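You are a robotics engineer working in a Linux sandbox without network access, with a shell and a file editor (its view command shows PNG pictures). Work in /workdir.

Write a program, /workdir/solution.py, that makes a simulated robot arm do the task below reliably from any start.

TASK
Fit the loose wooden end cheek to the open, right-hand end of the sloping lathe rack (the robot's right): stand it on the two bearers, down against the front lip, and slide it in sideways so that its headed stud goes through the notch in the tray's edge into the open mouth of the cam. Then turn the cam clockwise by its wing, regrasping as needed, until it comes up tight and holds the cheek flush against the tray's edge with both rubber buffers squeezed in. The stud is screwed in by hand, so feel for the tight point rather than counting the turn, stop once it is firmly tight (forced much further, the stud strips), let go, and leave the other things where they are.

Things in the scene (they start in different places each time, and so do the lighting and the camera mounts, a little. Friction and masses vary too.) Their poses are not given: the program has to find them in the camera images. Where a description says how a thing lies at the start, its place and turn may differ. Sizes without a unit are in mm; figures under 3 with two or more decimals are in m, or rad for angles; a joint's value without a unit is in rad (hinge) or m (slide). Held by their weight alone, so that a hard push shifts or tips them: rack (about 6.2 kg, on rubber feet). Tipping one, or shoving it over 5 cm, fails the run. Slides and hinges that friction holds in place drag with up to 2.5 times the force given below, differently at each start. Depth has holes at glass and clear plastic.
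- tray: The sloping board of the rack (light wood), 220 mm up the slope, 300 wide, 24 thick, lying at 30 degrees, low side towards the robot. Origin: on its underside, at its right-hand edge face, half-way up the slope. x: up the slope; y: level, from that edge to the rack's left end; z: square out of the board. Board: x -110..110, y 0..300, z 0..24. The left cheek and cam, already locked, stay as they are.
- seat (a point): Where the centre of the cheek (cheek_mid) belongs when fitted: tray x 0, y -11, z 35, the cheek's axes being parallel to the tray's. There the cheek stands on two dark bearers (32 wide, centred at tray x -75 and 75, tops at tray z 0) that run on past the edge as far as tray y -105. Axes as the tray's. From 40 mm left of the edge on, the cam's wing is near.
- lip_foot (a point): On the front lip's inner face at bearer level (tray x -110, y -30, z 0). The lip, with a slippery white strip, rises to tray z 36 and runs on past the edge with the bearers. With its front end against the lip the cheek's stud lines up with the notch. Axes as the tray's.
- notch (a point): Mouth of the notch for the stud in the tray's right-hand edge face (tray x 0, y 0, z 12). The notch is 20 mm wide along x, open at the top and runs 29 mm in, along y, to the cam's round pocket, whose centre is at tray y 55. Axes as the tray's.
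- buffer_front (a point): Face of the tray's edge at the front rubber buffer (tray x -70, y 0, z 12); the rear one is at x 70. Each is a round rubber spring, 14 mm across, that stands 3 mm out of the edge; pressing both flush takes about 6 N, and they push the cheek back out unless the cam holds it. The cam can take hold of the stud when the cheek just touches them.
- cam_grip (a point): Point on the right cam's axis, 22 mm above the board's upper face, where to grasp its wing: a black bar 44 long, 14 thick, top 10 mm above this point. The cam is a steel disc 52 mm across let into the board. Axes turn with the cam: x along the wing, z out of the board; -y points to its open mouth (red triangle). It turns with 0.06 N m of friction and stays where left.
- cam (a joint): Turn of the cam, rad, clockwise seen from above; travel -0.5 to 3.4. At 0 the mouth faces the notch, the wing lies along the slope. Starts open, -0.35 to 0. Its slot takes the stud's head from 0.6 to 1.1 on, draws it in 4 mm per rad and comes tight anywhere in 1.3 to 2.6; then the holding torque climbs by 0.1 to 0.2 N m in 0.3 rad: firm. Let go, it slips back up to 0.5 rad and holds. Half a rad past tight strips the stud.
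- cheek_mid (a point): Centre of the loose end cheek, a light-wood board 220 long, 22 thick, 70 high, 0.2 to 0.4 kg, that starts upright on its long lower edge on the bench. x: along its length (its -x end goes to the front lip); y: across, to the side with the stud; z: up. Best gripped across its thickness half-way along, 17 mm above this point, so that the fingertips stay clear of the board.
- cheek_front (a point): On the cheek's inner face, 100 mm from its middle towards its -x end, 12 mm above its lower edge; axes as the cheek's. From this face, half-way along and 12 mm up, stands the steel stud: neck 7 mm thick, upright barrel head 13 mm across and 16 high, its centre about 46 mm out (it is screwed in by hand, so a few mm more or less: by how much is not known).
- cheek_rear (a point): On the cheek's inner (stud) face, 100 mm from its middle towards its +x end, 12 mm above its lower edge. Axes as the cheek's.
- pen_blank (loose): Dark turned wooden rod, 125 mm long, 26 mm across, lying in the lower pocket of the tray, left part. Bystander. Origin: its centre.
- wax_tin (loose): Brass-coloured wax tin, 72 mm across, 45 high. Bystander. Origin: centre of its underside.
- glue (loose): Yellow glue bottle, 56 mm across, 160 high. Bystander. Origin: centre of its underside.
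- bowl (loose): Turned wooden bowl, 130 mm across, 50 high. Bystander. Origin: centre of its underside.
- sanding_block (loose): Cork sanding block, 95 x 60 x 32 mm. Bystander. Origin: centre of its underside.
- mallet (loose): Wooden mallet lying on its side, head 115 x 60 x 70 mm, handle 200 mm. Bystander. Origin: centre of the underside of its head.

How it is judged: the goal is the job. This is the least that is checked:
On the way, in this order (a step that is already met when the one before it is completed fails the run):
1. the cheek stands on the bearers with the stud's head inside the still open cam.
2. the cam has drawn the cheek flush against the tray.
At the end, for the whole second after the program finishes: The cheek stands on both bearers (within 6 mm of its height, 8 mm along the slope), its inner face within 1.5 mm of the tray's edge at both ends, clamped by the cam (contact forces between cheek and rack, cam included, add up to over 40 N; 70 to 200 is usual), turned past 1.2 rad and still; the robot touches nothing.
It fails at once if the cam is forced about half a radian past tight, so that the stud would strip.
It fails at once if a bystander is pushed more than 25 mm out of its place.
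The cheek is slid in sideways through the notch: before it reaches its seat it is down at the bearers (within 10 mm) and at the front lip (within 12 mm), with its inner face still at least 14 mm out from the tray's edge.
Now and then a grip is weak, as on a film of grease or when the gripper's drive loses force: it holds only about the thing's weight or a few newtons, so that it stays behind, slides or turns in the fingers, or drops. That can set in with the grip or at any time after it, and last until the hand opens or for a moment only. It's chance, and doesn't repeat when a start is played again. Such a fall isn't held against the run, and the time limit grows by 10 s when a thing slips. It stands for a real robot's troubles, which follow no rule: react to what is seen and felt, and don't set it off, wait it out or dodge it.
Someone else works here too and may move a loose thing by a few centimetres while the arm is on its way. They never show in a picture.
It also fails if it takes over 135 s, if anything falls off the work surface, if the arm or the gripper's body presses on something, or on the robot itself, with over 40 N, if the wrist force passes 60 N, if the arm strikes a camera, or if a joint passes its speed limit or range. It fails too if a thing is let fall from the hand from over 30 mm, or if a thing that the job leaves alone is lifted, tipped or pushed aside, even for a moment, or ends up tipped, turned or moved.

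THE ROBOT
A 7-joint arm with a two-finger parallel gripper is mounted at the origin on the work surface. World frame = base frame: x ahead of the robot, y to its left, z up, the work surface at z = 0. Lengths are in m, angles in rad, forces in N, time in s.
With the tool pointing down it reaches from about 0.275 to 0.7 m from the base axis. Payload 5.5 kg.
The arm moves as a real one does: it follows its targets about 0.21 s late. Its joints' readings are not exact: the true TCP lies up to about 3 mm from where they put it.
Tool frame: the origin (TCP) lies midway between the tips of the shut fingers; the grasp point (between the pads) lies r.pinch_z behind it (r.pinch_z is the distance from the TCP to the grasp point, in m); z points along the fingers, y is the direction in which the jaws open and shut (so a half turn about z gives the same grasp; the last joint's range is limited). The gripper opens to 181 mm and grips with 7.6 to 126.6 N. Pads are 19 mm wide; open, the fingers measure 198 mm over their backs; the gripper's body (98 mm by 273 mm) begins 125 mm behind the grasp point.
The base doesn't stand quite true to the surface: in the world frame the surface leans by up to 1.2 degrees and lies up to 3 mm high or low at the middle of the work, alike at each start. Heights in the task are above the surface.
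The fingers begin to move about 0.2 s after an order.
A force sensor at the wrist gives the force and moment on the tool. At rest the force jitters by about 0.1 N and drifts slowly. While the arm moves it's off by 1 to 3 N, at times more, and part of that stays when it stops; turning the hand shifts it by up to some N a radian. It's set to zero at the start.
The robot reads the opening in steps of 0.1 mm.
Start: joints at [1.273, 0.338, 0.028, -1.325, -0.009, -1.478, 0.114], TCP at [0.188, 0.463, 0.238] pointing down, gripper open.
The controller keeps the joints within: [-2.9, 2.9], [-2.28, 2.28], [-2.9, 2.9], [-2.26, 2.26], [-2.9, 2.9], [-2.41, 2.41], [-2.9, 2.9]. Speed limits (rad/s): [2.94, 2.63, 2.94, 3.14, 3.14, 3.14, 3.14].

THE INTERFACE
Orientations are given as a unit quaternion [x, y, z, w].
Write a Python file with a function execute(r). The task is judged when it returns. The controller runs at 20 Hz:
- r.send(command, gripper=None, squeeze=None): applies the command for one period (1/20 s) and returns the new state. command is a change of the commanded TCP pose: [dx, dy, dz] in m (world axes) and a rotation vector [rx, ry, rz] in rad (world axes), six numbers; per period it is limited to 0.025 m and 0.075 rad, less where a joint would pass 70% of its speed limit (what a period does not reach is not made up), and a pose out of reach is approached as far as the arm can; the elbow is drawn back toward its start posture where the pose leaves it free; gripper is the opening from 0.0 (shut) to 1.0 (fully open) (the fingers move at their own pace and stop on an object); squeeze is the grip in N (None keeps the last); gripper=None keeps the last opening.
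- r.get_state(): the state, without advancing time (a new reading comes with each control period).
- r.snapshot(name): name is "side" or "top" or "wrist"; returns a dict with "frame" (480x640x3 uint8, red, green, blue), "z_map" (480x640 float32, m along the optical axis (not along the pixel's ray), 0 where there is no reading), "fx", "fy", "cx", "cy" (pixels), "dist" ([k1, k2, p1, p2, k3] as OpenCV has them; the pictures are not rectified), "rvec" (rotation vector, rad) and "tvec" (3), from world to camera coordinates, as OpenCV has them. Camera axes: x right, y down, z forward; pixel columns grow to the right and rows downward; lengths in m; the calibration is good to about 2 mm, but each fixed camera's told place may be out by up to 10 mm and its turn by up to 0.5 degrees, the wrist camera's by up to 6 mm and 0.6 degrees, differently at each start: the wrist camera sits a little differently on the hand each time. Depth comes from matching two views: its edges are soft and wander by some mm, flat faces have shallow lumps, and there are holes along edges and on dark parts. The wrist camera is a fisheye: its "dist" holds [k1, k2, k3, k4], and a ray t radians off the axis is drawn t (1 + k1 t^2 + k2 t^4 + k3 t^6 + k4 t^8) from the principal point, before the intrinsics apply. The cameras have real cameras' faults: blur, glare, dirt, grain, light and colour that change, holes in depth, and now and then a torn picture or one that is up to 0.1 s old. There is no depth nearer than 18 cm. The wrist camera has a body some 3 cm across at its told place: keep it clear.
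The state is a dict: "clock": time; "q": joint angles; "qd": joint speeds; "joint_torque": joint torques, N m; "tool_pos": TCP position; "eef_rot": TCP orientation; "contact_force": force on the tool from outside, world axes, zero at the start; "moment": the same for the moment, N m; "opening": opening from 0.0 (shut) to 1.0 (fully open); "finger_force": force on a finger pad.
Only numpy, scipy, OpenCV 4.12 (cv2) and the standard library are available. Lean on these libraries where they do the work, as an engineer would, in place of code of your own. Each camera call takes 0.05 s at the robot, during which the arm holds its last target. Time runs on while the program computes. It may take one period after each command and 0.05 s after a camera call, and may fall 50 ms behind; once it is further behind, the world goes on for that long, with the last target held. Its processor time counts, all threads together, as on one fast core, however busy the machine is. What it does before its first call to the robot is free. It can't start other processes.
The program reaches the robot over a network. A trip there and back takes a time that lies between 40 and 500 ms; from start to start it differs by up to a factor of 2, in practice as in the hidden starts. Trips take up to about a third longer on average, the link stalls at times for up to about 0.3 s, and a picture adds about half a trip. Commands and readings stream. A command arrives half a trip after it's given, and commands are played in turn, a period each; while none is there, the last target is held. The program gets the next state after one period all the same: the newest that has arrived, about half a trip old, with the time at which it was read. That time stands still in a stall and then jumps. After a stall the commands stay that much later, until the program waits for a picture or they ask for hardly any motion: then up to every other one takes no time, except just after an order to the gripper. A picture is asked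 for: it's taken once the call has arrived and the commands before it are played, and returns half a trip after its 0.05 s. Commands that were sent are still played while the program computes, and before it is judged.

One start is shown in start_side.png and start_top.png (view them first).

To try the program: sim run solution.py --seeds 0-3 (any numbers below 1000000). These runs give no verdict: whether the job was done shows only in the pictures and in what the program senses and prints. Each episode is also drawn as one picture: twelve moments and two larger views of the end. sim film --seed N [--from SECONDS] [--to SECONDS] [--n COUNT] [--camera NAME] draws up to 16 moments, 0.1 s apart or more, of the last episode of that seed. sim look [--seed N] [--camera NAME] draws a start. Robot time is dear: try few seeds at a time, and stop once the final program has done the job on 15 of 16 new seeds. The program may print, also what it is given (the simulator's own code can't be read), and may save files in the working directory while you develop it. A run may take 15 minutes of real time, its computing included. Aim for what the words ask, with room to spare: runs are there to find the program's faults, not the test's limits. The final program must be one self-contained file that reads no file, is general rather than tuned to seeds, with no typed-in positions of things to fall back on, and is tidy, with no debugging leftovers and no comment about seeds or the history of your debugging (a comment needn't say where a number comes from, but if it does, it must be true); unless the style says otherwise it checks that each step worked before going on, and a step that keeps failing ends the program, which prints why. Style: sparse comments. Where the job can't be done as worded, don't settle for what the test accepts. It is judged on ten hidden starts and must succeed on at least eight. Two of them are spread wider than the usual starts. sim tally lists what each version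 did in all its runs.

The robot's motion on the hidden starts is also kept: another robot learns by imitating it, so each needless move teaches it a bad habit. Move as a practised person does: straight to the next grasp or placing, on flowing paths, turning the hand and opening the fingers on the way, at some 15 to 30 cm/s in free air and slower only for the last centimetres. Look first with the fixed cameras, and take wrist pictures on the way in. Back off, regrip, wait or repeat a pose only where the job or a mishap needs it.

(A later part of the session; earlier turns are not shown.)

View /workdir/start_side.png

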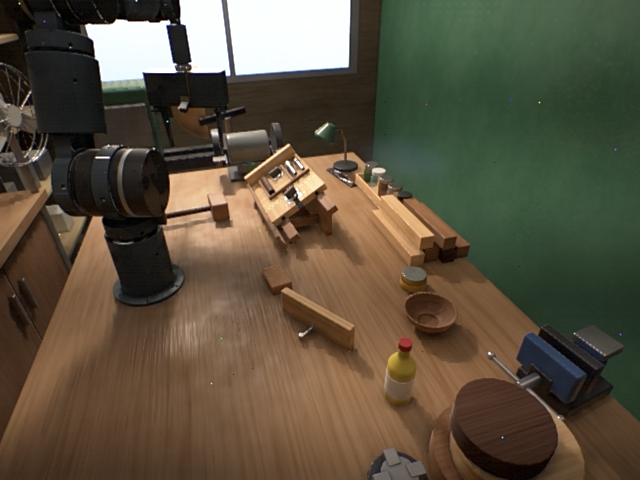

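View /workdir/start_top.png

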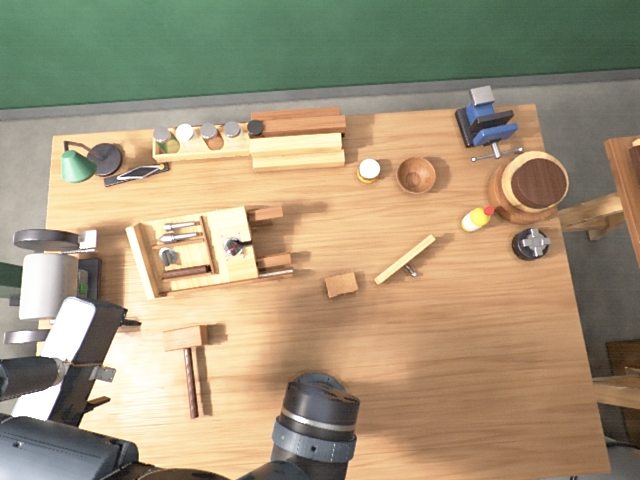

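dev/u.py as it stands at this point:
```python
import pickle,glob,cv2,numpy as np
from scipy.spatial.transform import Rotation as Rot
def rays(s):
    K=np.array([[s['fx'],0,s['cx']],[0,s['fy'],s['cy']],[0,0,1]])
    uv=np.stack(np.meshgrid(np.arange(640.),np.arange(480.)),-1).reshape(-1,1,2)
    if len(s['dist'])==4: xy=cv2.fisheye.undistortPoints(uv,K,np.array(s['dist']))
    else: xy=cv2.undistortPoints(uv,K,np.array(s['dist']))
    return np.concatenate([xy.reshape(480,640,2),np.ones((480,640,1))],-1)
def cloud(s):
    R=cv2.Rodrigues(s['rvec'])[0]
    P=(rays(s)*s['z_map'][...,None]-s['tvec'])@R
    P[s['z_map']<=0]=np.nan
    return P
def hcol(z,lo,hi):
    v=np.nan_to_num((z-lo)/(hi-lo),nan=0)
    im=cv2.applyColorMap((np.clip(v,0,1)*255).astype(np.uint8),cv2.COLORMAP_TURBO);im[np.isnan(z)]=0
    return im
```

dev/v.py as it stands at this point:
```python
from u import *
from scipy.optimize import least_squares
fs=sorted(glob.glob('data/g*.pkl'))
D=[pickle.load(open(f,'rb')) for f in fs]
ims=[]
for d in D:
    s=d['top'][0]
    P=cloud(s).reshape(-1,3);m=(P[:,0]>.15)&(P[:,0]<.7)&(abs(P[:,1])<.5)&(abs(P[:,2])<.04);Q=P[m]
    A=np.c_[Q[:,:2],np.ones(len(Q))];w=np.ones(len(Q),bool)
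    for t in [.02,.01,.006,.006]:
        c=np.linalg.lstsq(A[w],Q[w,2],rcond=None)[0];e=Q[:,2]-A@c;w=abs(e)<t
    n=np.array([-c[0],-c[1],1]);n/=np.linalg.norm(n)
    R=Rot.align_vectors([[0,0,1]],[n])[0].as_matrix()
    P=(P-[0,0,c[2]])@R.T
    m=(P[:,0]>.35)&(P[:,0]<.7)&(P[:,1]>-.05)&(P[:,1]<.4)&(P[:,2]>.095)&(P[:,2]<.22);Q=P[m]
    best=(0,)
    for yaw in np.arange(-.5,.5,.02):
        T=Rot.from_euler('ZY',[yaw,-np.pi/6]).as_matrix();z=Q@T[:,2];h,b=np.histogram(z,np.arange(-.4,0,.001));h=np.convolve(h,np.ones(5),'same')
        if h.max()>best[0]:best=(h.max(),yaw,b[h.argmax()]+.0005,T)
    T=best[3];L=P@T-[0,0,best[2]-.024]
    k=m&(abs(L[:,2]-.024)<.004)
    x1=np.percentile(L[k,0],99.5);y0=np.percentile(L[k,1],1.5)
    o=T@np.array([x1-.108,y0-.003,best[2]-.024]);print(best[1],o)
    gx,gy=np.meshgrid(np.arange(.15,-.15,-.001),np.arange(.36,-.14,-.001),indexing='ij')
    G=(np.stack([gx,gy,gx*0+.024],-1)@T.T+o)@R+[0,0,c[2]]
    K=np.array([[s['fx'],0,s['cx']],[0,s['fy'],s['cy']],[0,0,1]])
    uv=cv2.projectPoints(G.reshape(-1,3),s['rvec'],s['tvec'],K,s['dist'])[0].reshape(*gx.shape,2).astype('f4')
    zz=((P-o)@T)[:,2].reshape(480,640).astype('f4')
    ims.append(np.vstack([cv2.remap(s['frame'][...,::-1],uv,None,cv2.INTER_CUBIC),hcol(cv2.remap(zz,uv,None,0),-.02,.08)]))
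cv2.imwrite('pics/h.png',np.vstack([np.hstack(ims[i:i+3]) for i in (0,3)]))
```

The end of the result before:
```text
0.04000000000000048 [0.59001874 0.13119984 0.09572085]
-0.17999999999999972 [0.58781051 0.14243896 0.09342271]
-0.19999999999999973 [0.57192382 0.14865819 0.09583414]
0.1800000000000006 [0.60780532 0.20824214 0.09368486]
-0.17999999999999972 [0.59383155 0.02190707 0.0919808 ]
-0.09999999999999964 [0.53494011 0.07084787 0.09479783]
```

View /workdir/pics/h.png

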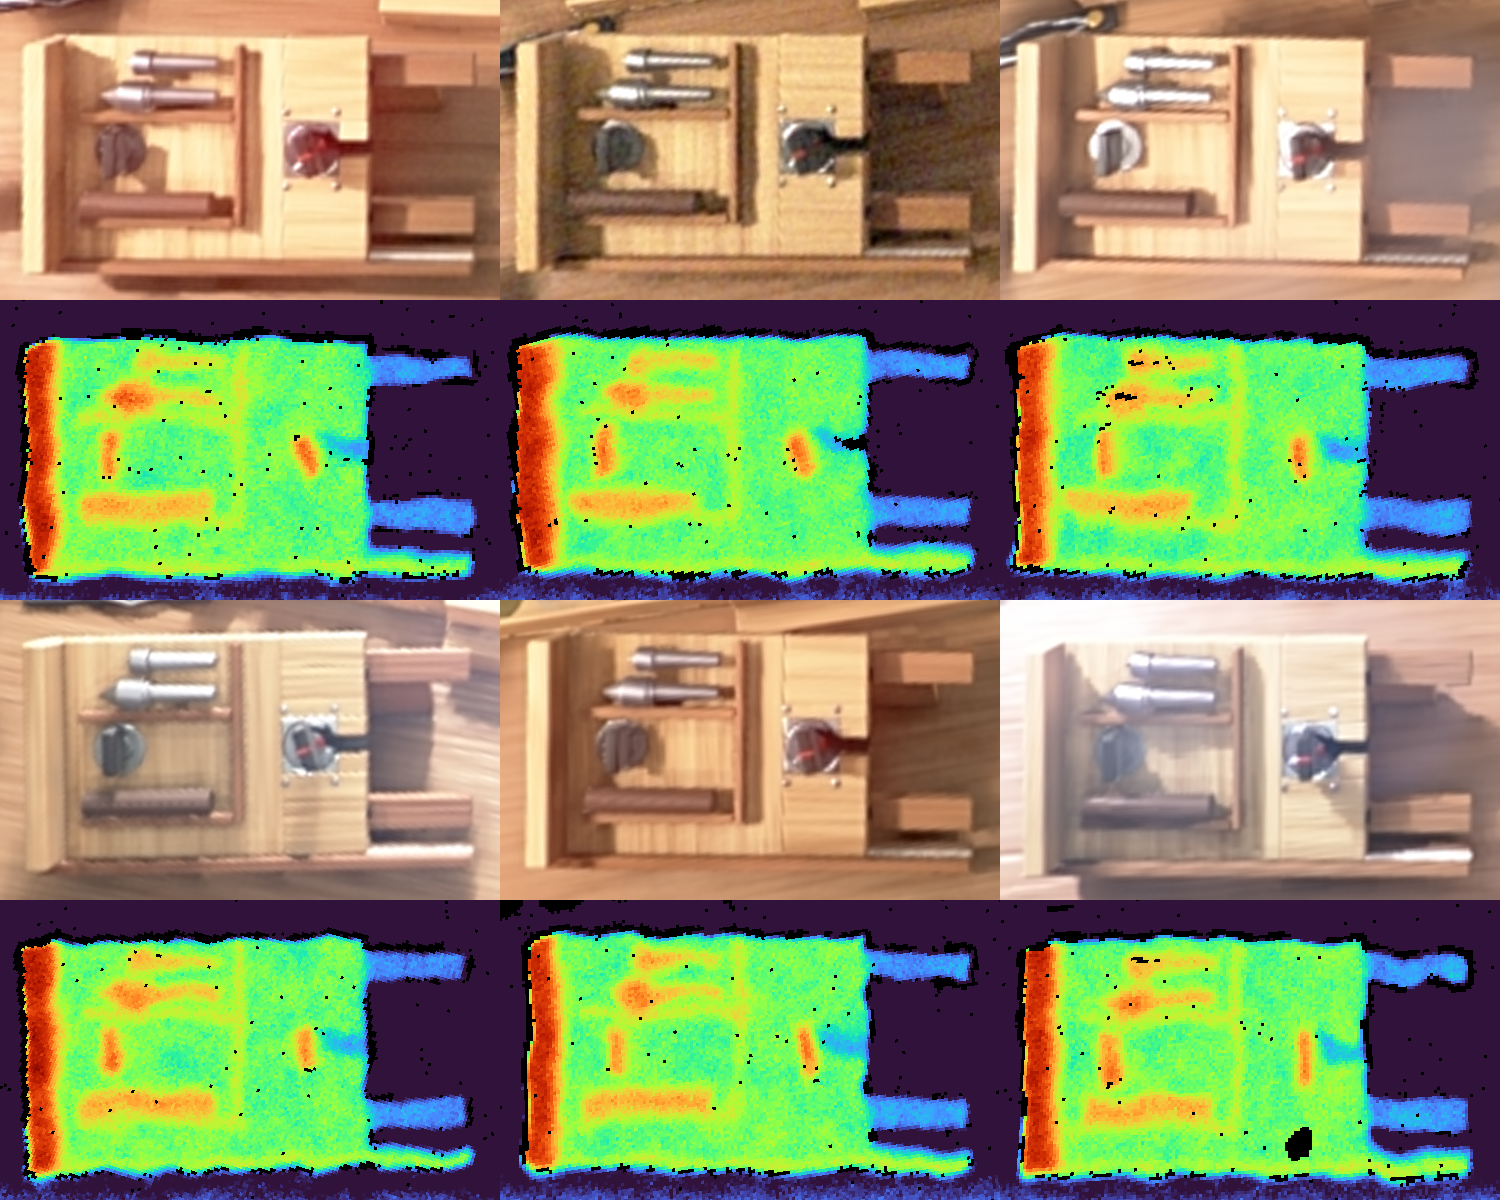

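```bash
cd /workdir; cat > dev/per.py <<'E'
import cv2
import numpy as np
from scipy.spatial.transform import Rotation as Rot
MM=1e-3
def pose(p=(0,0,0),rv=(0,0,0)):
    T=np.eye(4);T[:3,:3]=Rot.from_rotvec(rv).as_matrix();T[:3,3]=p;return T
def apply(T,P): return np.asarray(P)@T[:3,:3].T+T[:3,3]
inv=np.linalg.inv
def grid(xs,ys,z):
    gx,gy=np.meshgrid(xs,ys,indexing='ij');return np.stack([gx,gy,np.full_like(gx,z,dtype=float)],-1)
class View:
    def __init__(s,shot):
        s.frame,s.depth=shot['frame'],shot['z_map']
        s.K=np.array([[shot['fx'],0,shot['cx']],[0,shot['fy'],shot['cy']],[0,0,1]]);s.dist=np.asarray(shot['dist'],float)
        s.T=inv(pose(shot['tvec'],shot['rvec']))
    def pixels(s,C):
        xy=(C[...,:2]/np.maximum(C[...,2:],1e-3))
        if len(s.dist)==4: uv=cv2.fisheye.distortPoints(xy.reshape(-1,1,2),s.K,s.dist)
        else: uv=cv2.projectPoints(C.reshape(-1,3),np.zeros(3),np.zeros(3),s.K,s.dist)[0]
        return uv.reshape(xy.shape)
    def lookup(s,img,T,P):
        C=apply(inv(s.T)@T,P);uv=np.rint(s.pixels(C)).astype(int)
        return img[uv[...,1].clip(0,479),uv[...,0].clip(0,639)],C
    def probe(s,T,P):
        z,C=s.lookup(s.depth,T,P);z=np.where(z>0,z,np.nan)
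        return apply(inv(T)@s.T,C*(z/C[...,2])[...,None])
    def cloud(s,step=1):
        v,u=np.nonzero(s.depth[::step,::step]>0);uv=np.c_[u,v].reshape(-1,1,2)*float(step)
        f=cv2.fisheye.undistortPoints if len(s.dist)==4 else cv2.undistortPoints
        xy=f(uv,s.K,s.dist).reshape(-1,2)
        return apply(s.T,np.c_[xy,np.ones(len(xy))]*s.depth[v*step,u*step,None])
def find_bench(view):
    Q=view.probe(np.eye(4),grid(np.arange(.15,.7,.02),np.arange(-.5,.5,.02),0)).reshape(-1,3);Q=Q[abs(Q[:,2])<.04]
    A=np.c_[Q[:,:2],np.ones(len(Q))];w=np.ones(len(Q),bool)
    for t in [.02,.01,.006,.006]:
        c=np.linalg.lstsq(A[w],Q[w,2],rcond=None)[0];w=abs(Q[:,2]-A@c)<t
    return pose((0,0,c[2]),(c[1],-c[0],0))
def height_map(P,xs,ys):
    cell=xs[1]-xs[0]
    i,j=np.rint((P[:,0]-xs[0])/cell).astype(int),np.rint((P[:,1]-ys[0])/cell).astype(int)
    k=(i>=0)&(i<len(xs))&(j>=0)&(j<len(ys))&(P[:,2]<.3)
    H=np.zeros((len(xs),len(ys)),np.float32);np.maximum.at(H,(i[k],j[k]),P[k,2]);return H
RACK_TOPS=np.array([(-110,110,0,300,26),(-110,110,300,322,70),(59,91,-105,0,0),(-91,-59,-105,0,0),(-122,-110,-105,300,36)])*MM
def find_rack(view,bench):
    xs,ys=np.arange(.1,1.05,.008),np.arange(-.4,.8,.008)
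    H=height_map(apply(inv(bench),view.cloud(2)),xs,ys)
    P=np.vstack([grid(np.arange(a,b,.004),np.arange(c,d,.004),z).reshape(-1,3) for a,b,c,d,z in RACK_TOPS])
    tx,ty=np.arange(-32,24)*.008,np.arange(-24,48)*.008
    best=(np.inf,)
    for yaw in np.arange(-.7,.71,.05):
        T=pose((0,0,.095),(0,0,yaw))@pose(rv=(0,-np.pi/6,0))
        M=height_map(apply(T,P),tx,ty);mask=cv2.dilate((M>0).astype(np.float32),np.ones((5,5)))
        E=cv2.matchTemplate(H,M,cv2.TM_SQDIFF,mask=mask)/mask.sum()
        e,_,(j,i),_=cv2.minMaxLoc(E)
        if e<best[0]:best=(e,pose((xs[i]-tx[0],ys[j]-ty[0],0))@T)
    return bench@best[1],best[0]**.5
def find_cheek(view,bench,xs,ys):
    cell=xs[1]-xs[0]
    h=view.probe(bench,grid(xs,ys,.068))[...,2]
    top=((h>.054)&(h<.085)).astype(np.float32); low=(h<.05).astype(np.float32)
    n=int(.135/cell);g=grid(np.arange(-n,n+1)*cell,np.arange(-n,n+1)*cell,0)
    best=(0,)
    for yaw in np.arange(0,np.pi,np.pi/30):
        u,v,_=np.moveaxis(abs(apply(pose(rv=(0,0,-yaw)),g)),-1,0)
        a=((u<.108)&(v<.008)).astype(np.float32);b=((u<.132)&(v<.032)&((u>.116)|(v>.018))).astype(np.float32)
        S=cv2.filter2D(top,-1,a/a.sum(),borderType=0)*cv2.filter2D(low,-1,b/b.sum(),borderType=0)
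        _,s,_,(j,i)=cv2.minMaxLoc(S)
        if s>best[0]:best=(s,pose((xs[i],ys[j],.035),(0,0,yaw)))
    return bench@best[1],best[0]
def stud_side(view,T):
    out=[]
    for sg in (1,-1):
        G=grid(np.arange(-.03,.0301,.002),sg*np.arange(.035,.062,.002),-.019)
        h=np.nanmean(view.probe(T,G)[...,2],1)
        c=view.lookup(view.frame,T,G)[0].astype(float)
        def ridge(h): return max(h[i-2:i+3].mean()-max(h[i-8:i-4].mean(),h[i+5:i+9].mean()) for i in range(11,20))
        sat=((c[...,2]+1)/(c[...,0]+1)).mean(1)
        out.append((ridge(h)*1e3,ridge(sat),ridge(-np.log(c[...,0].mean(1)))))
    return np.array(out)
E
cat > dev/v.py <<'E'
from per import *
import glob,pickle,time
np.set_printoptions(precision=3,suppress=True)
for f in sorted(glob.glob('data/g*.pkl')):
  d=pickle.load(open(f,'rb'))
  for s in d['top']:
    t=time.process_time();v=View(s);b=find_bench(v);t1=time.process_time();R,e=find_rack(v,b);t2=time.process_time()
    C,sc=find_cheek(v,b,np.arange(.15,.8,.005),np.arange(-.7,.15,.005));t3=time.process_time()
    print(R[:3,3],np.arctan2(R[1,0],R[0,0]).round(2),round(e,4),C[:3,3],np.arctan2(C[1,0],C[0,0]).round(2),round(sc,2),np.array([t1-t,t2-t1,t3-t2]),stud_side(v,C).ravel())
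E
python3 dev/v.py
```

```text
[0.595 0.128 0.096] 0.05 0.037 [ 0.425 -0.205  0.034] 1.36 0.95 [0.027 0.181 0.15 ] [ 8.213  0.253 -0.018 -1.038  0.001 -0.005]
[0.595 0.128 0.096] 0.05 0.0353 [ 0.424 -0.21   0.034] 1.36 0.92 [0.001 0.193 0.145] [ 9.746  0.25   0.17   0.503 -0.003 -0.001]
[0.594 0.135 0.108] -0.16 0.0383 [ 0.434 -0.31   0.041] 0.63 0.97 [0.002 0.152 0.127] [7.975 0.198 0.151 1.009 0.003 0.001]
[0.594 0.135 0.108] -0.16 0.0386 [ 0.434 -0.31   0.041] 0.63 0.96 [0.001 0.144 0.128] [ 8.432  0.208  0.153 -2.316  0.006  0.02 ]
[0.571 0.143 0.097] -0.2 0.0393 [ 0.5   -0.22   0.034] 0.94 0.91 [0.001 0.135 0.13 ] [ 7.753  0.237  0.149 -1.68  -0.001 -0.011]
[0.579 0.143 0.098] -0.2 0.0375 [ 0.5   -0.22   0.034] 0.94 0.86 [0.001 0.144 0.127] [ 5.989  0.238  0.153  1.369 -0.001 -0.009]
[0.619 0.207 0.096] 0.19 0.0339 [ 0.464 -0.381  0.025] 0.94 0.97 [0.002 0.139 0.136] [ 9.26   0.249  0.118  0.969 -0.005  0.002]
[0.619 0.207 0.096] 0.19 0.0349 [ 0.469 -0.38   0.026] 0.94 0.97 [0.001 0.145 0.142] [ 9.975  0.264  0.121  1.718 -0.003 -0.002]
[0.594 0.015 0.091] -0.21 0.0395 [ 0.554 -0.255  0.028] 1.57 0.92 [0.002 0.162 0.133] [ 7.689  0.245  0.149 -1.051 -0.001 -0.001]
[0.595 0.015 0.091] -0.21 0.0375 [ 0.554 -0.255  0.028] 1.47 0.91 [0.001 0.176 0.13 ] [ 7.271  0.228  0.022  2.334 -0.002 -0.001]
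[0.539 0.071 0.091] -0.1 0.0355 [ 0.494 -0.36   0.027] 1.05 0.91 [0.002 0.146 0.154] [ 1.298  0.001 -0.004  5.258  0.232  0.113]
[0.538 0.063 0.09 ] -0.11 0.0368 [ 0.499 -0.355  0.027] 1.05 0.94 [0.002 0.19  0.109] [1.13  0.    0.003 8.126 0.249 0.083]
```

```bash
cd /workdir; cat > dev/p1_body.py <<'E'
import pickle
def execute(r):
    log=[];shots=[]
    st=r.get_state();cmd=[pose(st['tool_pos'],Rot.from_quat(st['eef_rot']).as_rotvec())]
    def step(T,**k):
        c=cmd[0];s=r.send(np.r_[T[:3,3]-c[:3,3],Rot.from_matrix(T[:3,:3]@c[:3,:3].T).as_rotvec()],**k);cmd[0]=T;log.append((s,T));return s
    def move(T,dur,rv=None,**k):
        c=cmd[0].copy();n=int(dur*20)
        if rv is None: rv=Rot.from_matrix(T[:3,:3]@c[:3,:3].T).as_rotvec()
        for i in range(1,n+1):
            u=i/n;u=u*u*(3-2*u);X=pose(rv=np.array(rv)*u)@c;X[:3,3]=c[:3,3]+(T[:3,3]-c[:3,3])*u;step(X,**k)
    def wait(n,**k):
        for i in range(n):step(cmd[0],**k)
    def snap(n):
        s=r.snapshot(n);shots.append((n,s,r.get_state(),cmd[0],len(log)));return View(s)
    v=snap('top');snap('wrist');b=find_bench(v);R,_=find_rack(v,b);C,_=find_cheek(v,b,np.arange(.15,.8,.005),np.arange(-.7,.15,.005))
    o=stud_side(v,C)
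    if o[1,0]>o[0,0]:C=C@pose(rv=(0,0,np.pi))
    D=pose(rv=(np.pi,0,0))
    move(C@pose((0,0,.14))@D,3.5,gripper=.4);snap('wrist');wait(10);snap('wrist')
    move(C@pose((0,0,.08))@D,.8);wait(10);snap('wrist')
    move(C@pose((0,0,.18))@D,.8);wait(8)
    a=log[-1][0]['q'][6];print(log[-1][0]['q'])
    ang=3.3*np.sign(a)-a;T0=cmd[0].copy()
    move(T0,2.5,rv=(0,0,-ang));wait(15);print(log[-1][0]['q'],log[-1][0]['tool_pos'])
    s=log[-1][0];cmd[0]=pose(s['tool_pos'],Rot.from_quat(s['eef_rot']).as_rotvec())
    move(T0,2);
    move(R@pose((0,-.075,.12))@D,2.5,gripper=.13);wait(10);snap('wrist');print(log[-1][0]['q'])
    move(R@pose((0,.055,.10))@D,1,gripper=.2);wait(10);snap('wrist');print(log[-1][0]['q'])
    move(cmd[0],6,rv=-R[:3,2]*2.4);wait(10);snap('wrist');print(log[-1][0]['q'])
    pickle.dump(dict(log=log,shots=shots,R=R,C=C,b=b),open('/workdir/data/p1_%d.pkl'%int(R[1,3]*1e3),'wb'))
E
cat dev/per.py dev/p1_body.py > dev/p1.py; sim run dev/p1.py --seeds 0; ls pics data
```

```text
seed 0: ran (28.76 s, 0.13 s of it while the program computed)
  peaks (forces smoothed over 0.04 s; joint_speed as a share of its limit): {'wrist_N': 1.78, 'joint_speed': 0.65}
  printed:
    [-0.30273012  0.46778335 -0.04300526 -1.24091141  0.03041023 -1.42394166
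     -1.28785892]
    [-1.1489803   0.33241176  1.17656478 -1.52428672 -0.30210184 -1.49589003
     -2.8958456 ] [ 0.49967374 -0.22223907  0.21685951]
    [ 0.32619584 -0.12090595  0.23851562 -2.25139427 -0.53537868 -0.66290013
      1.12611939]
    [ 0.62602246  0.13758093  0.188743   -2.05755938 -0.7063308  -0.76779475
      1.47559533]
    [ 1.47124812  0.80817022 -1.1533586  -1.62941547  0.52352272 -0.7463684
      2.89367474]
seed 0 drawn, picture: /workdir/pics/film_7_0.png
1 run
data:
g0_76850.pkl
g1_99583.pkl
g2_71679.pkl
g3_11589.pkl
g4_54068.pkl
g5_53799.pkl
p1_143.pkl

pics:
all_side.png
all_top.png
all_wrist.png
film_7_0.png
h.png
h2.png
looks.png
```

View /workdir/pics/film_7_0.png

```bash
cd /workdir; cat > dev/plot.py <<'E'
import cv2,numpy as np
COL=[(0,0,220),(0,160,0),(220,0,0),(0,150,200),(200,0,200),(0,0,0),(160,160,0)]
def plot(panels,path,W=1500,H=230):
    ims=[]
    for name,x,Y in panels:
        Y=np.asarray(Y,float).reshape(len(x),-1);x=np.asarray(x);im=np.full((H,W,3),255,np.uint8)
        lo,hi=np.nanmin(Y),np.nanmax(Y);hi+=1e-9;x0,x1=x.min(),x.max()+1e-9
        fx=lambda v:(60+(v-x0)/(x1-x0)*(W-70));fy=lambda v:(H-18-(v-lo)/(hi-lo)*(H-30))
        def ticks(a,b,n):
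            s=10**np.floor(np.log10((b-a)/n));s*=[k for k in(1,2,5,10) if (b-a)/(s*k)<=n*1.3][0];return np.arange(np.ceil(a/s)*s,b,s)
        for t in ticks(lo,hi,6):cv2.line(im,(60,int(fy(t))),(W,int(fy(t))),(225,)*3);cv2.putText(im,'%.3g'%round(t,6),(2,int(fy(t))+4),0,.4,(0,0,0))
        for t in ticks(x0,x1,20):cv2.line(im,(int(fx(t)),0),(int(fx(t)),H-18),(225,)*3);cv2.putText(im,'%.4g'%round(t,6),(int(fx(t))-8,H-4),0,.4,(0,0,0))
        for k in range(Y.shape[1]):cv2.polylines(im,[np.c_[fx(x),fy(Y[:,k])].astype(np.int32)],False,COL[k%7],1,cv2.LINE_AA)
        cv2.putText(im,name,(70,14),0,.5,(0,0,0));ims.append(im)
    cv2.imwrite(path,np.vstack(ims))
E
cat > dev/v.py <<'E'
from per import *
from plot import plot
import u,pickle
d=pickle.load(open('data/p1_143.pkl','rb'));L=d['log']
g=lambda k:np.array([s[k] for s,T in L]);t=g('clock');i=np.arange(len(t))
C=np.array([T[:3,3] for s,T in L]);Rm=Rot.from_quat(g('eef_rot'))
plot([('pos',t,np.c_[g('tool_pos'),C]),('err',t,np.clip(g('tool_pos')-C,-.003,.003)),('q',t,g('q')),('F',t,g('contact_force')),('M tool',t,Rm.inv().apply(g('moment'))),('open',t,g('opening')),('dt',t,np.diff(t,prepend=0).clip(0,.3))],'pics/plot.png')
S=[s for s in d['shots'] if s[0]=='wrist'][1:]
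for n,s,st,c,k in S:
    v=View(s);T=pose(st['tool_pos'],Rot.from_quat(st['eef_rot']).as_rotvec());print((inv(T)@v.T)[:3,3].round(4),(inv(c)@v.T)[:3,3].round(4),st['clock'],t[k-1])
ims=[]
for (n,s,st,c,k),F,lo,hi in zip([S[1],S[2],S[3],S[4]],[d['C'],d['C'],d['R'],d['R']],[-.045,-.045,-.03,-.03],[.05,.05,.08,.08]):
    P=apply(inv(F),u.cloud(s));ims.append(np.hstack([cv2.resize(x[60:310,170:490],None,fx=2.5,fy=2.5,interpolation=0) for x in (s['frame'][...,::-1],u.hcol(P[...,2],lo,hi))]))
cv2.imwrite('pics/h.png',np.vstack(ims[:2]));cv2.imwrite('pics/h2.png',np.vstack(ims[2:]))
E
python3 dev/v.py
```

View /workdir/pics/plot.png

View /workdir/pics/h.png

View /workdir/pics/h2.png

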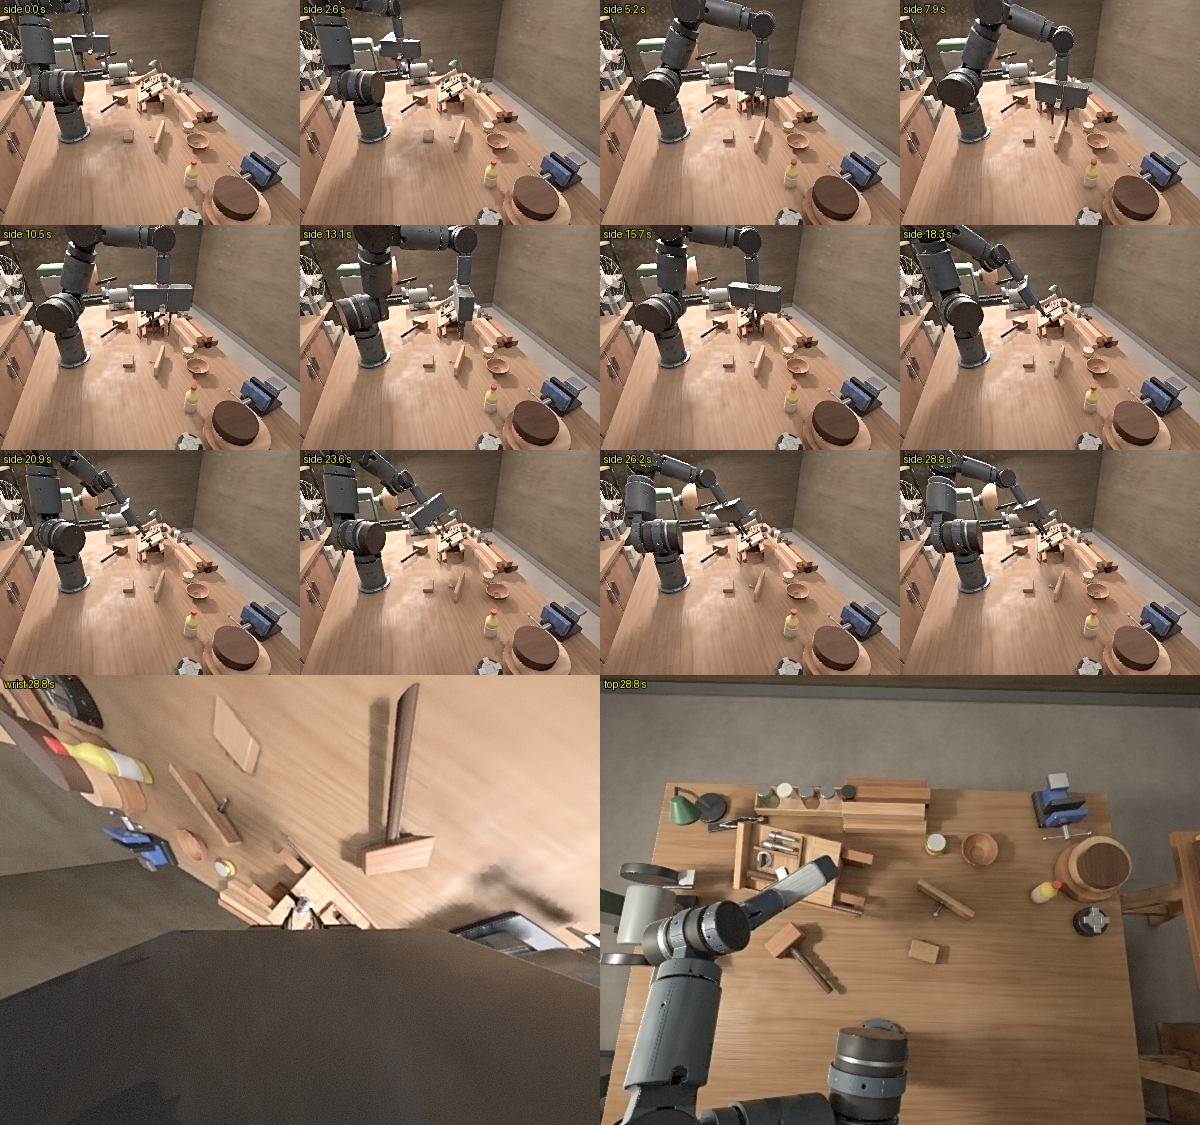

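```text
[ 0.0767 -0.01   -0.2467] [ 0.077  -0.0116 -0.2474] 5.1417 4.575
[ 0.0761 -0.0007 -0.2439] [ 0.0763 -0.0008 -0.2448] 6.2 5.6417
[ 0.0754 -0.0022 -0.2436] [ 0.0756 -0.0022 -0.243 ] 8.0583 7.5083
[ 0.0738 -0.0012 -0.244 ] [ 0.0689 -0.0024 -0.2427] 18.1333 17.5083
[ 0.0761 -0.0025 -0.2455] [ 0.072  -0.0037 -0.2447] 20.2 19.6333
[ 0.0755 -0.0024 -0.2447] [ 0.0756 -0.0004 -0.2438] 27.3 26.7
```

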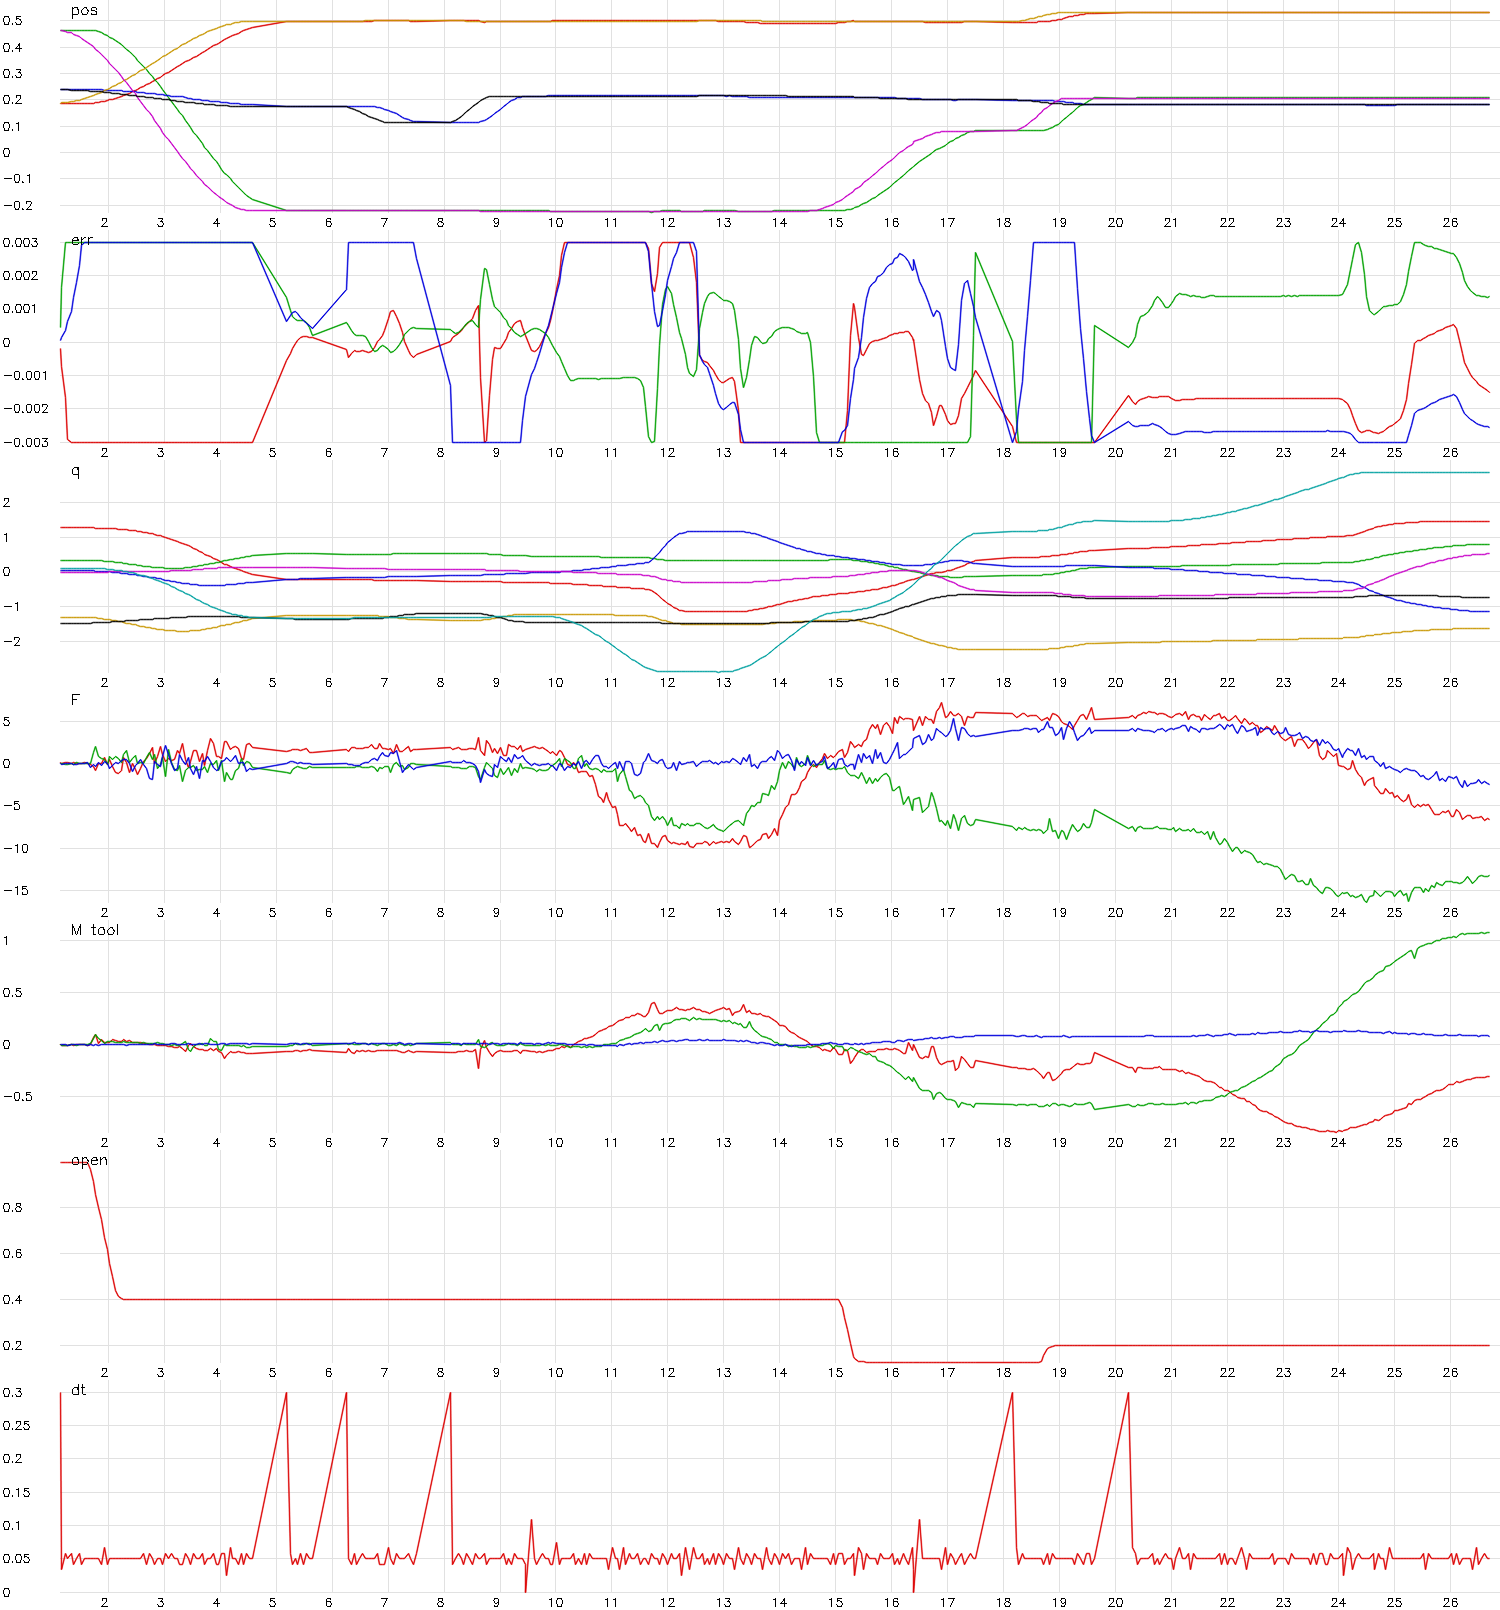

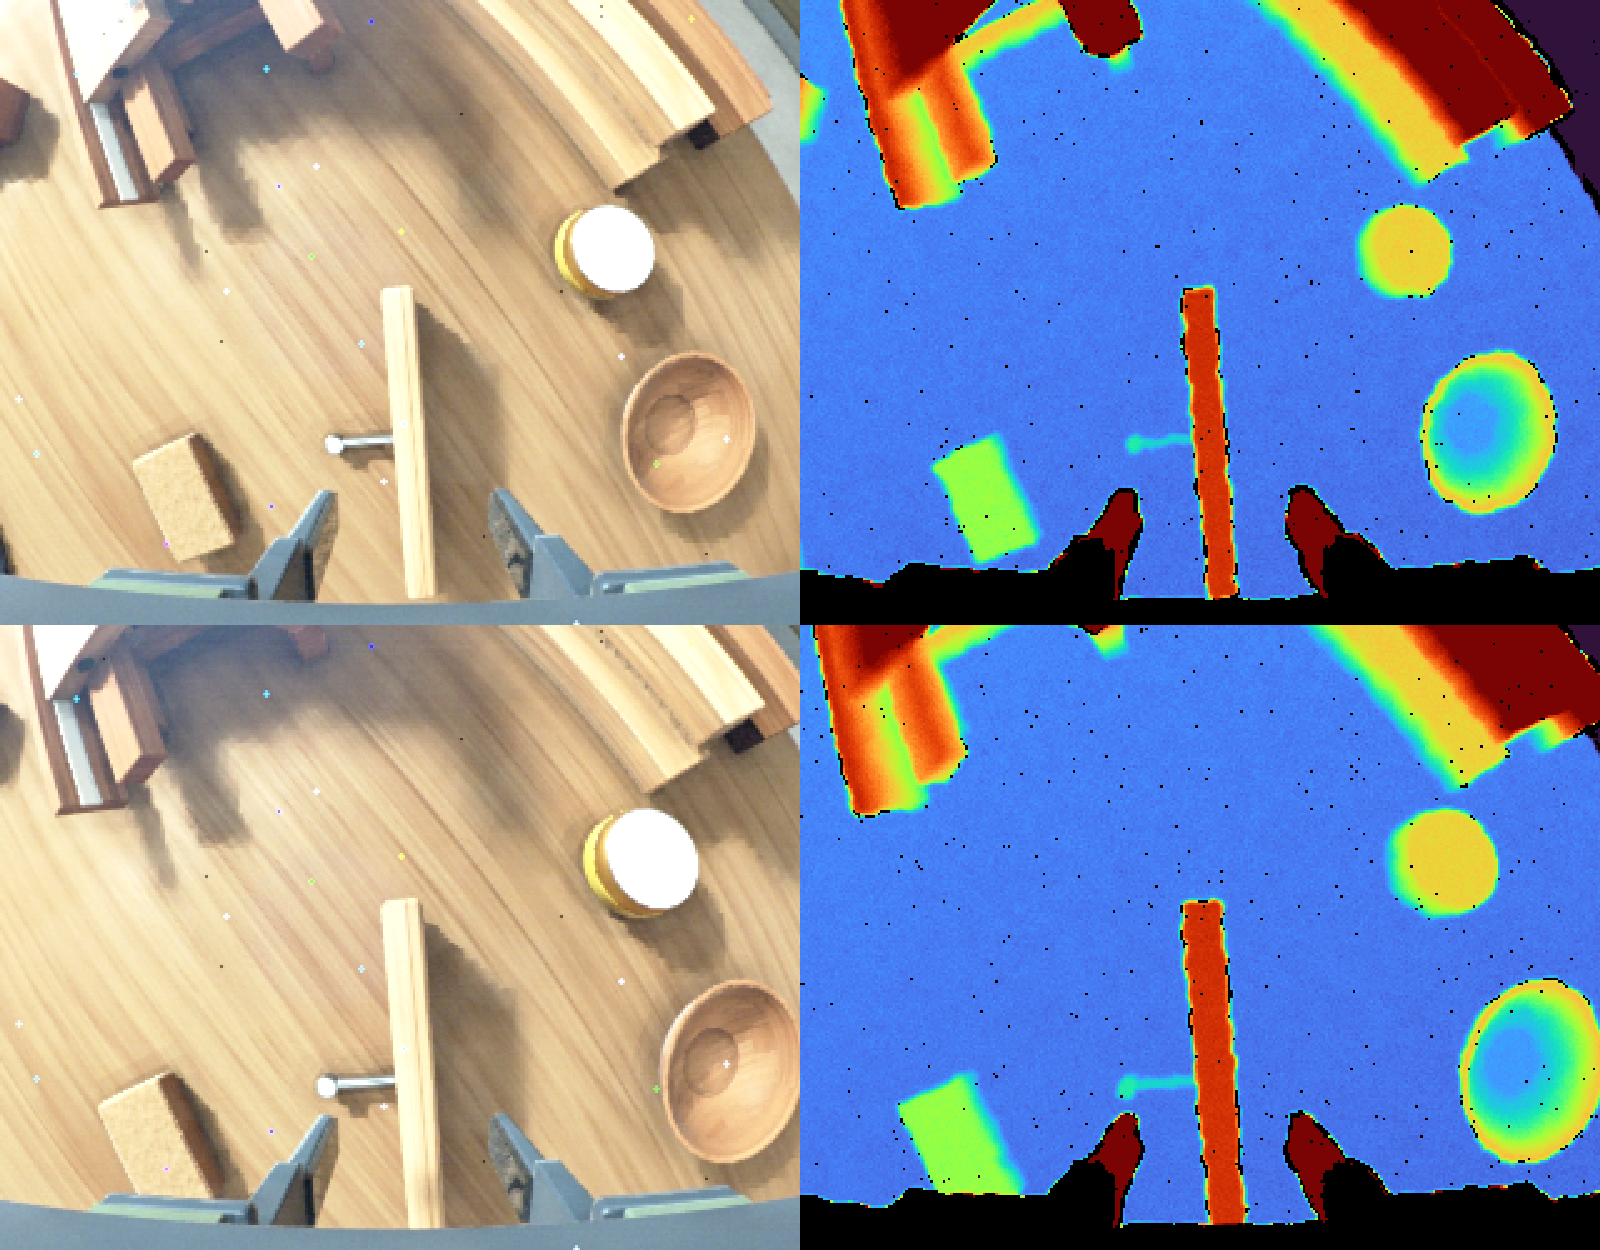

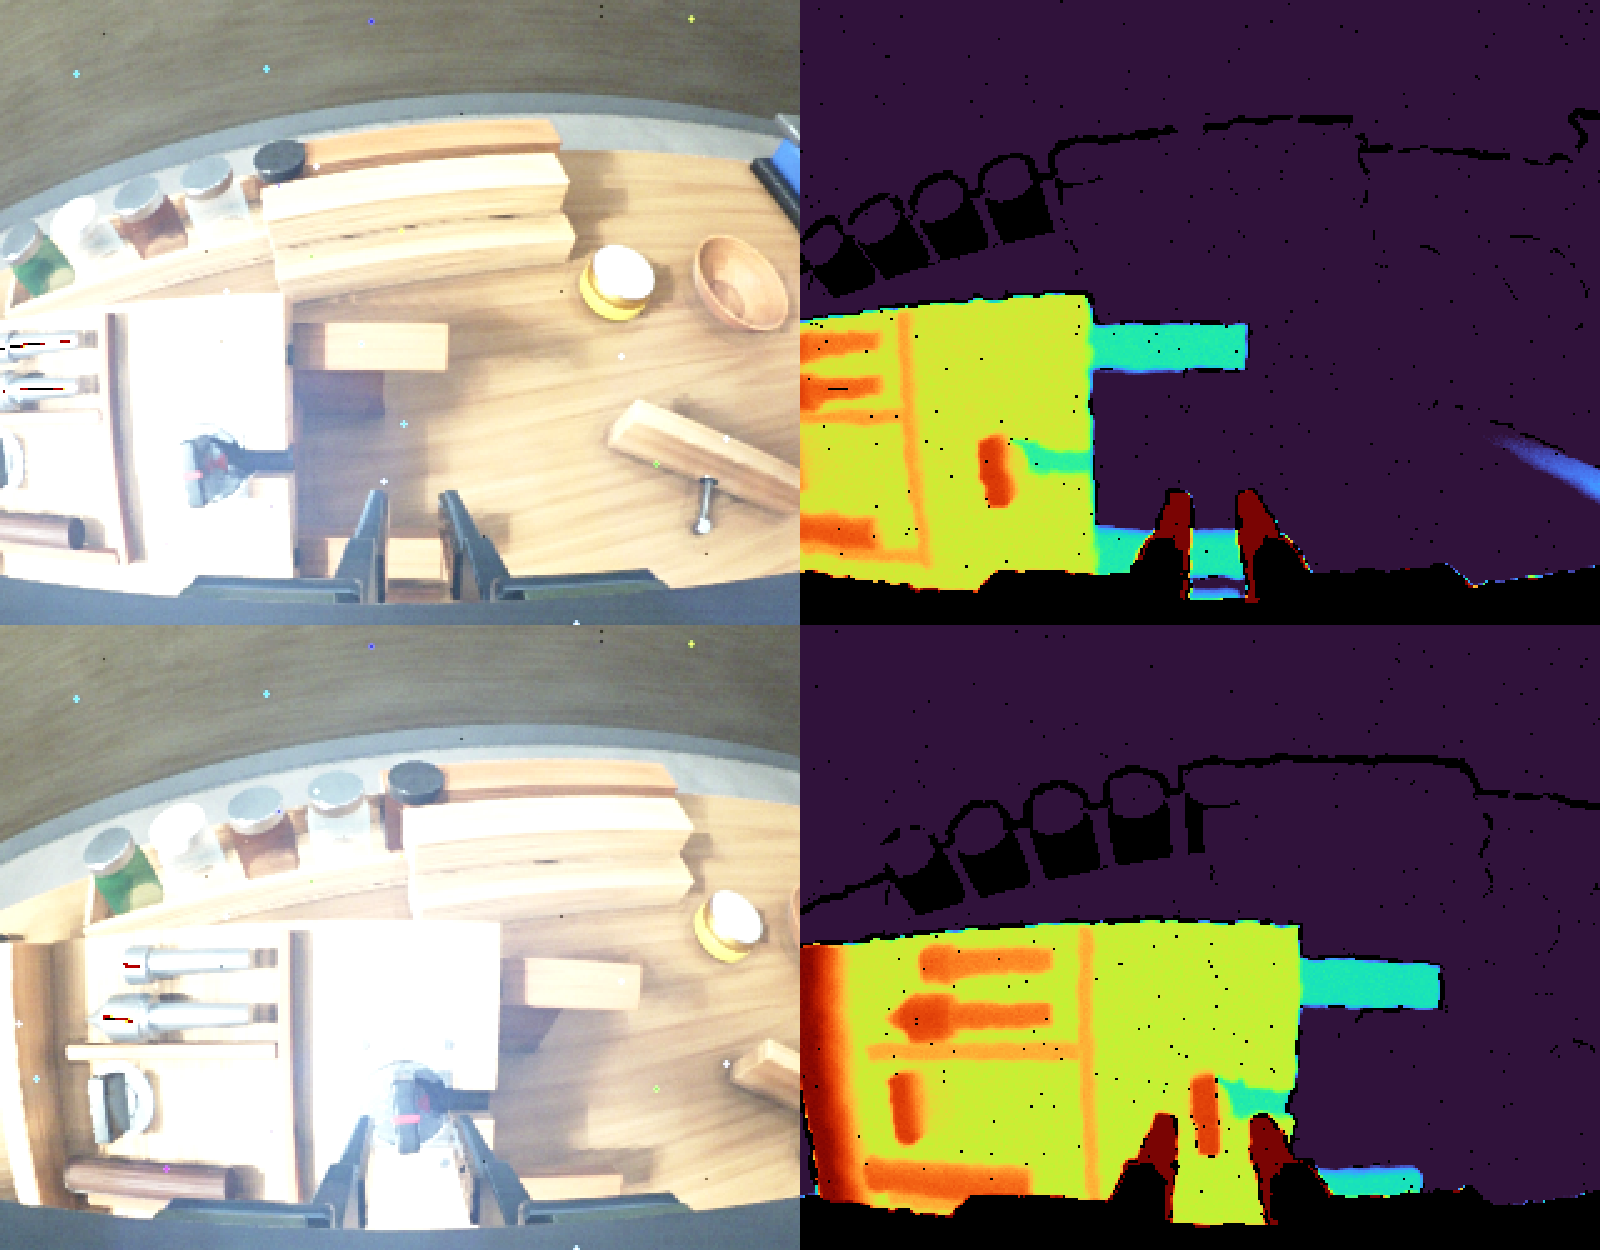

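```bash
cd /workdir; cat > dev/kin.py <<'E'
from per import *
import pickle
from scipy.optimize import least_squares
np.set_printoptions(precision=4,suppress=True,linewidth=150)
d=pickle.load(open('data/p1_143.pkl','rb'));L=d['log']
g=lambda k:np.array([s[k] for s,T in L]);q=g('q');P=g('tool_pos');Rm=Rot.from_quat(g('eef_rot')).as_matrix()
import itertools
def frames(q,ax):
    R=np.tile(np.eye(3),(len(q),1,1));out=[R]
    for i in range(7):R=R@Rot.from_rotvec(q[:,i:i+1]*ax[i]).as_matrix();out.append(R)
    return out
Z,Y=np.eye(3)[2],np.eye(3)[1]
for sg in itertools.product([1,-1],repeat=6):
    ax=np.array([Z,Y,Z,Y,Z,Y,Z])*np.r_[1,sg][:,None]
    F=frames(q,ax);E=F[-1].transpose(0,2,1)@Rm
    if E.std(0).max()<.02:
        print(sg,E.mean(0),E.std(0).max())
        cols=[(0,2),(1,0),(1,1),(2,0),(2,2),(3,0),(3,1),(4,0),(4,2),(5,0),(5,1),(6,0),(6,2),(7,0),(7,1)]
        A=np.stack([F[i][:,:,k] for i,k in cols],-1).reshape(-1,len(cols));x=np.linalg.lstsq(A,P.ravel(),rcond=None)[0]
        print(dict(zip(cols,x.round(4))),abs(A@x-P.ravel()).max())
E
python3 dev/kin.py
```

```text
(1, 1, -1, 1, -1, 1) [[-1. -0. -0.]
 [ 0. -1. -0.]
 [-0. -0.  1.]] 2.699483463922969e-16
{(0, 2): np.float64(0.3215), (1, 0): np.float64(-0.0), (1, 1): np.float64(0.0998), (2, 0): np.float64(0.0), (2, 2): np.float64(0.4307), (3, 0): np.float64(0.0), (3, 1): np.float64(-0.089), (4, 0): np.float64(0.0), (4, 2): np.float64(0.3528), (5, 0): np.float64(0.0), (5, 1): np.float64(-0.0638), (6, 0): np.float64(0.0), (6, 2): np.float64(0.4561), (7, 0): np.float64(0.0), (7, 1): np.float64(0.0)} 8.881784197001252e-16
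```

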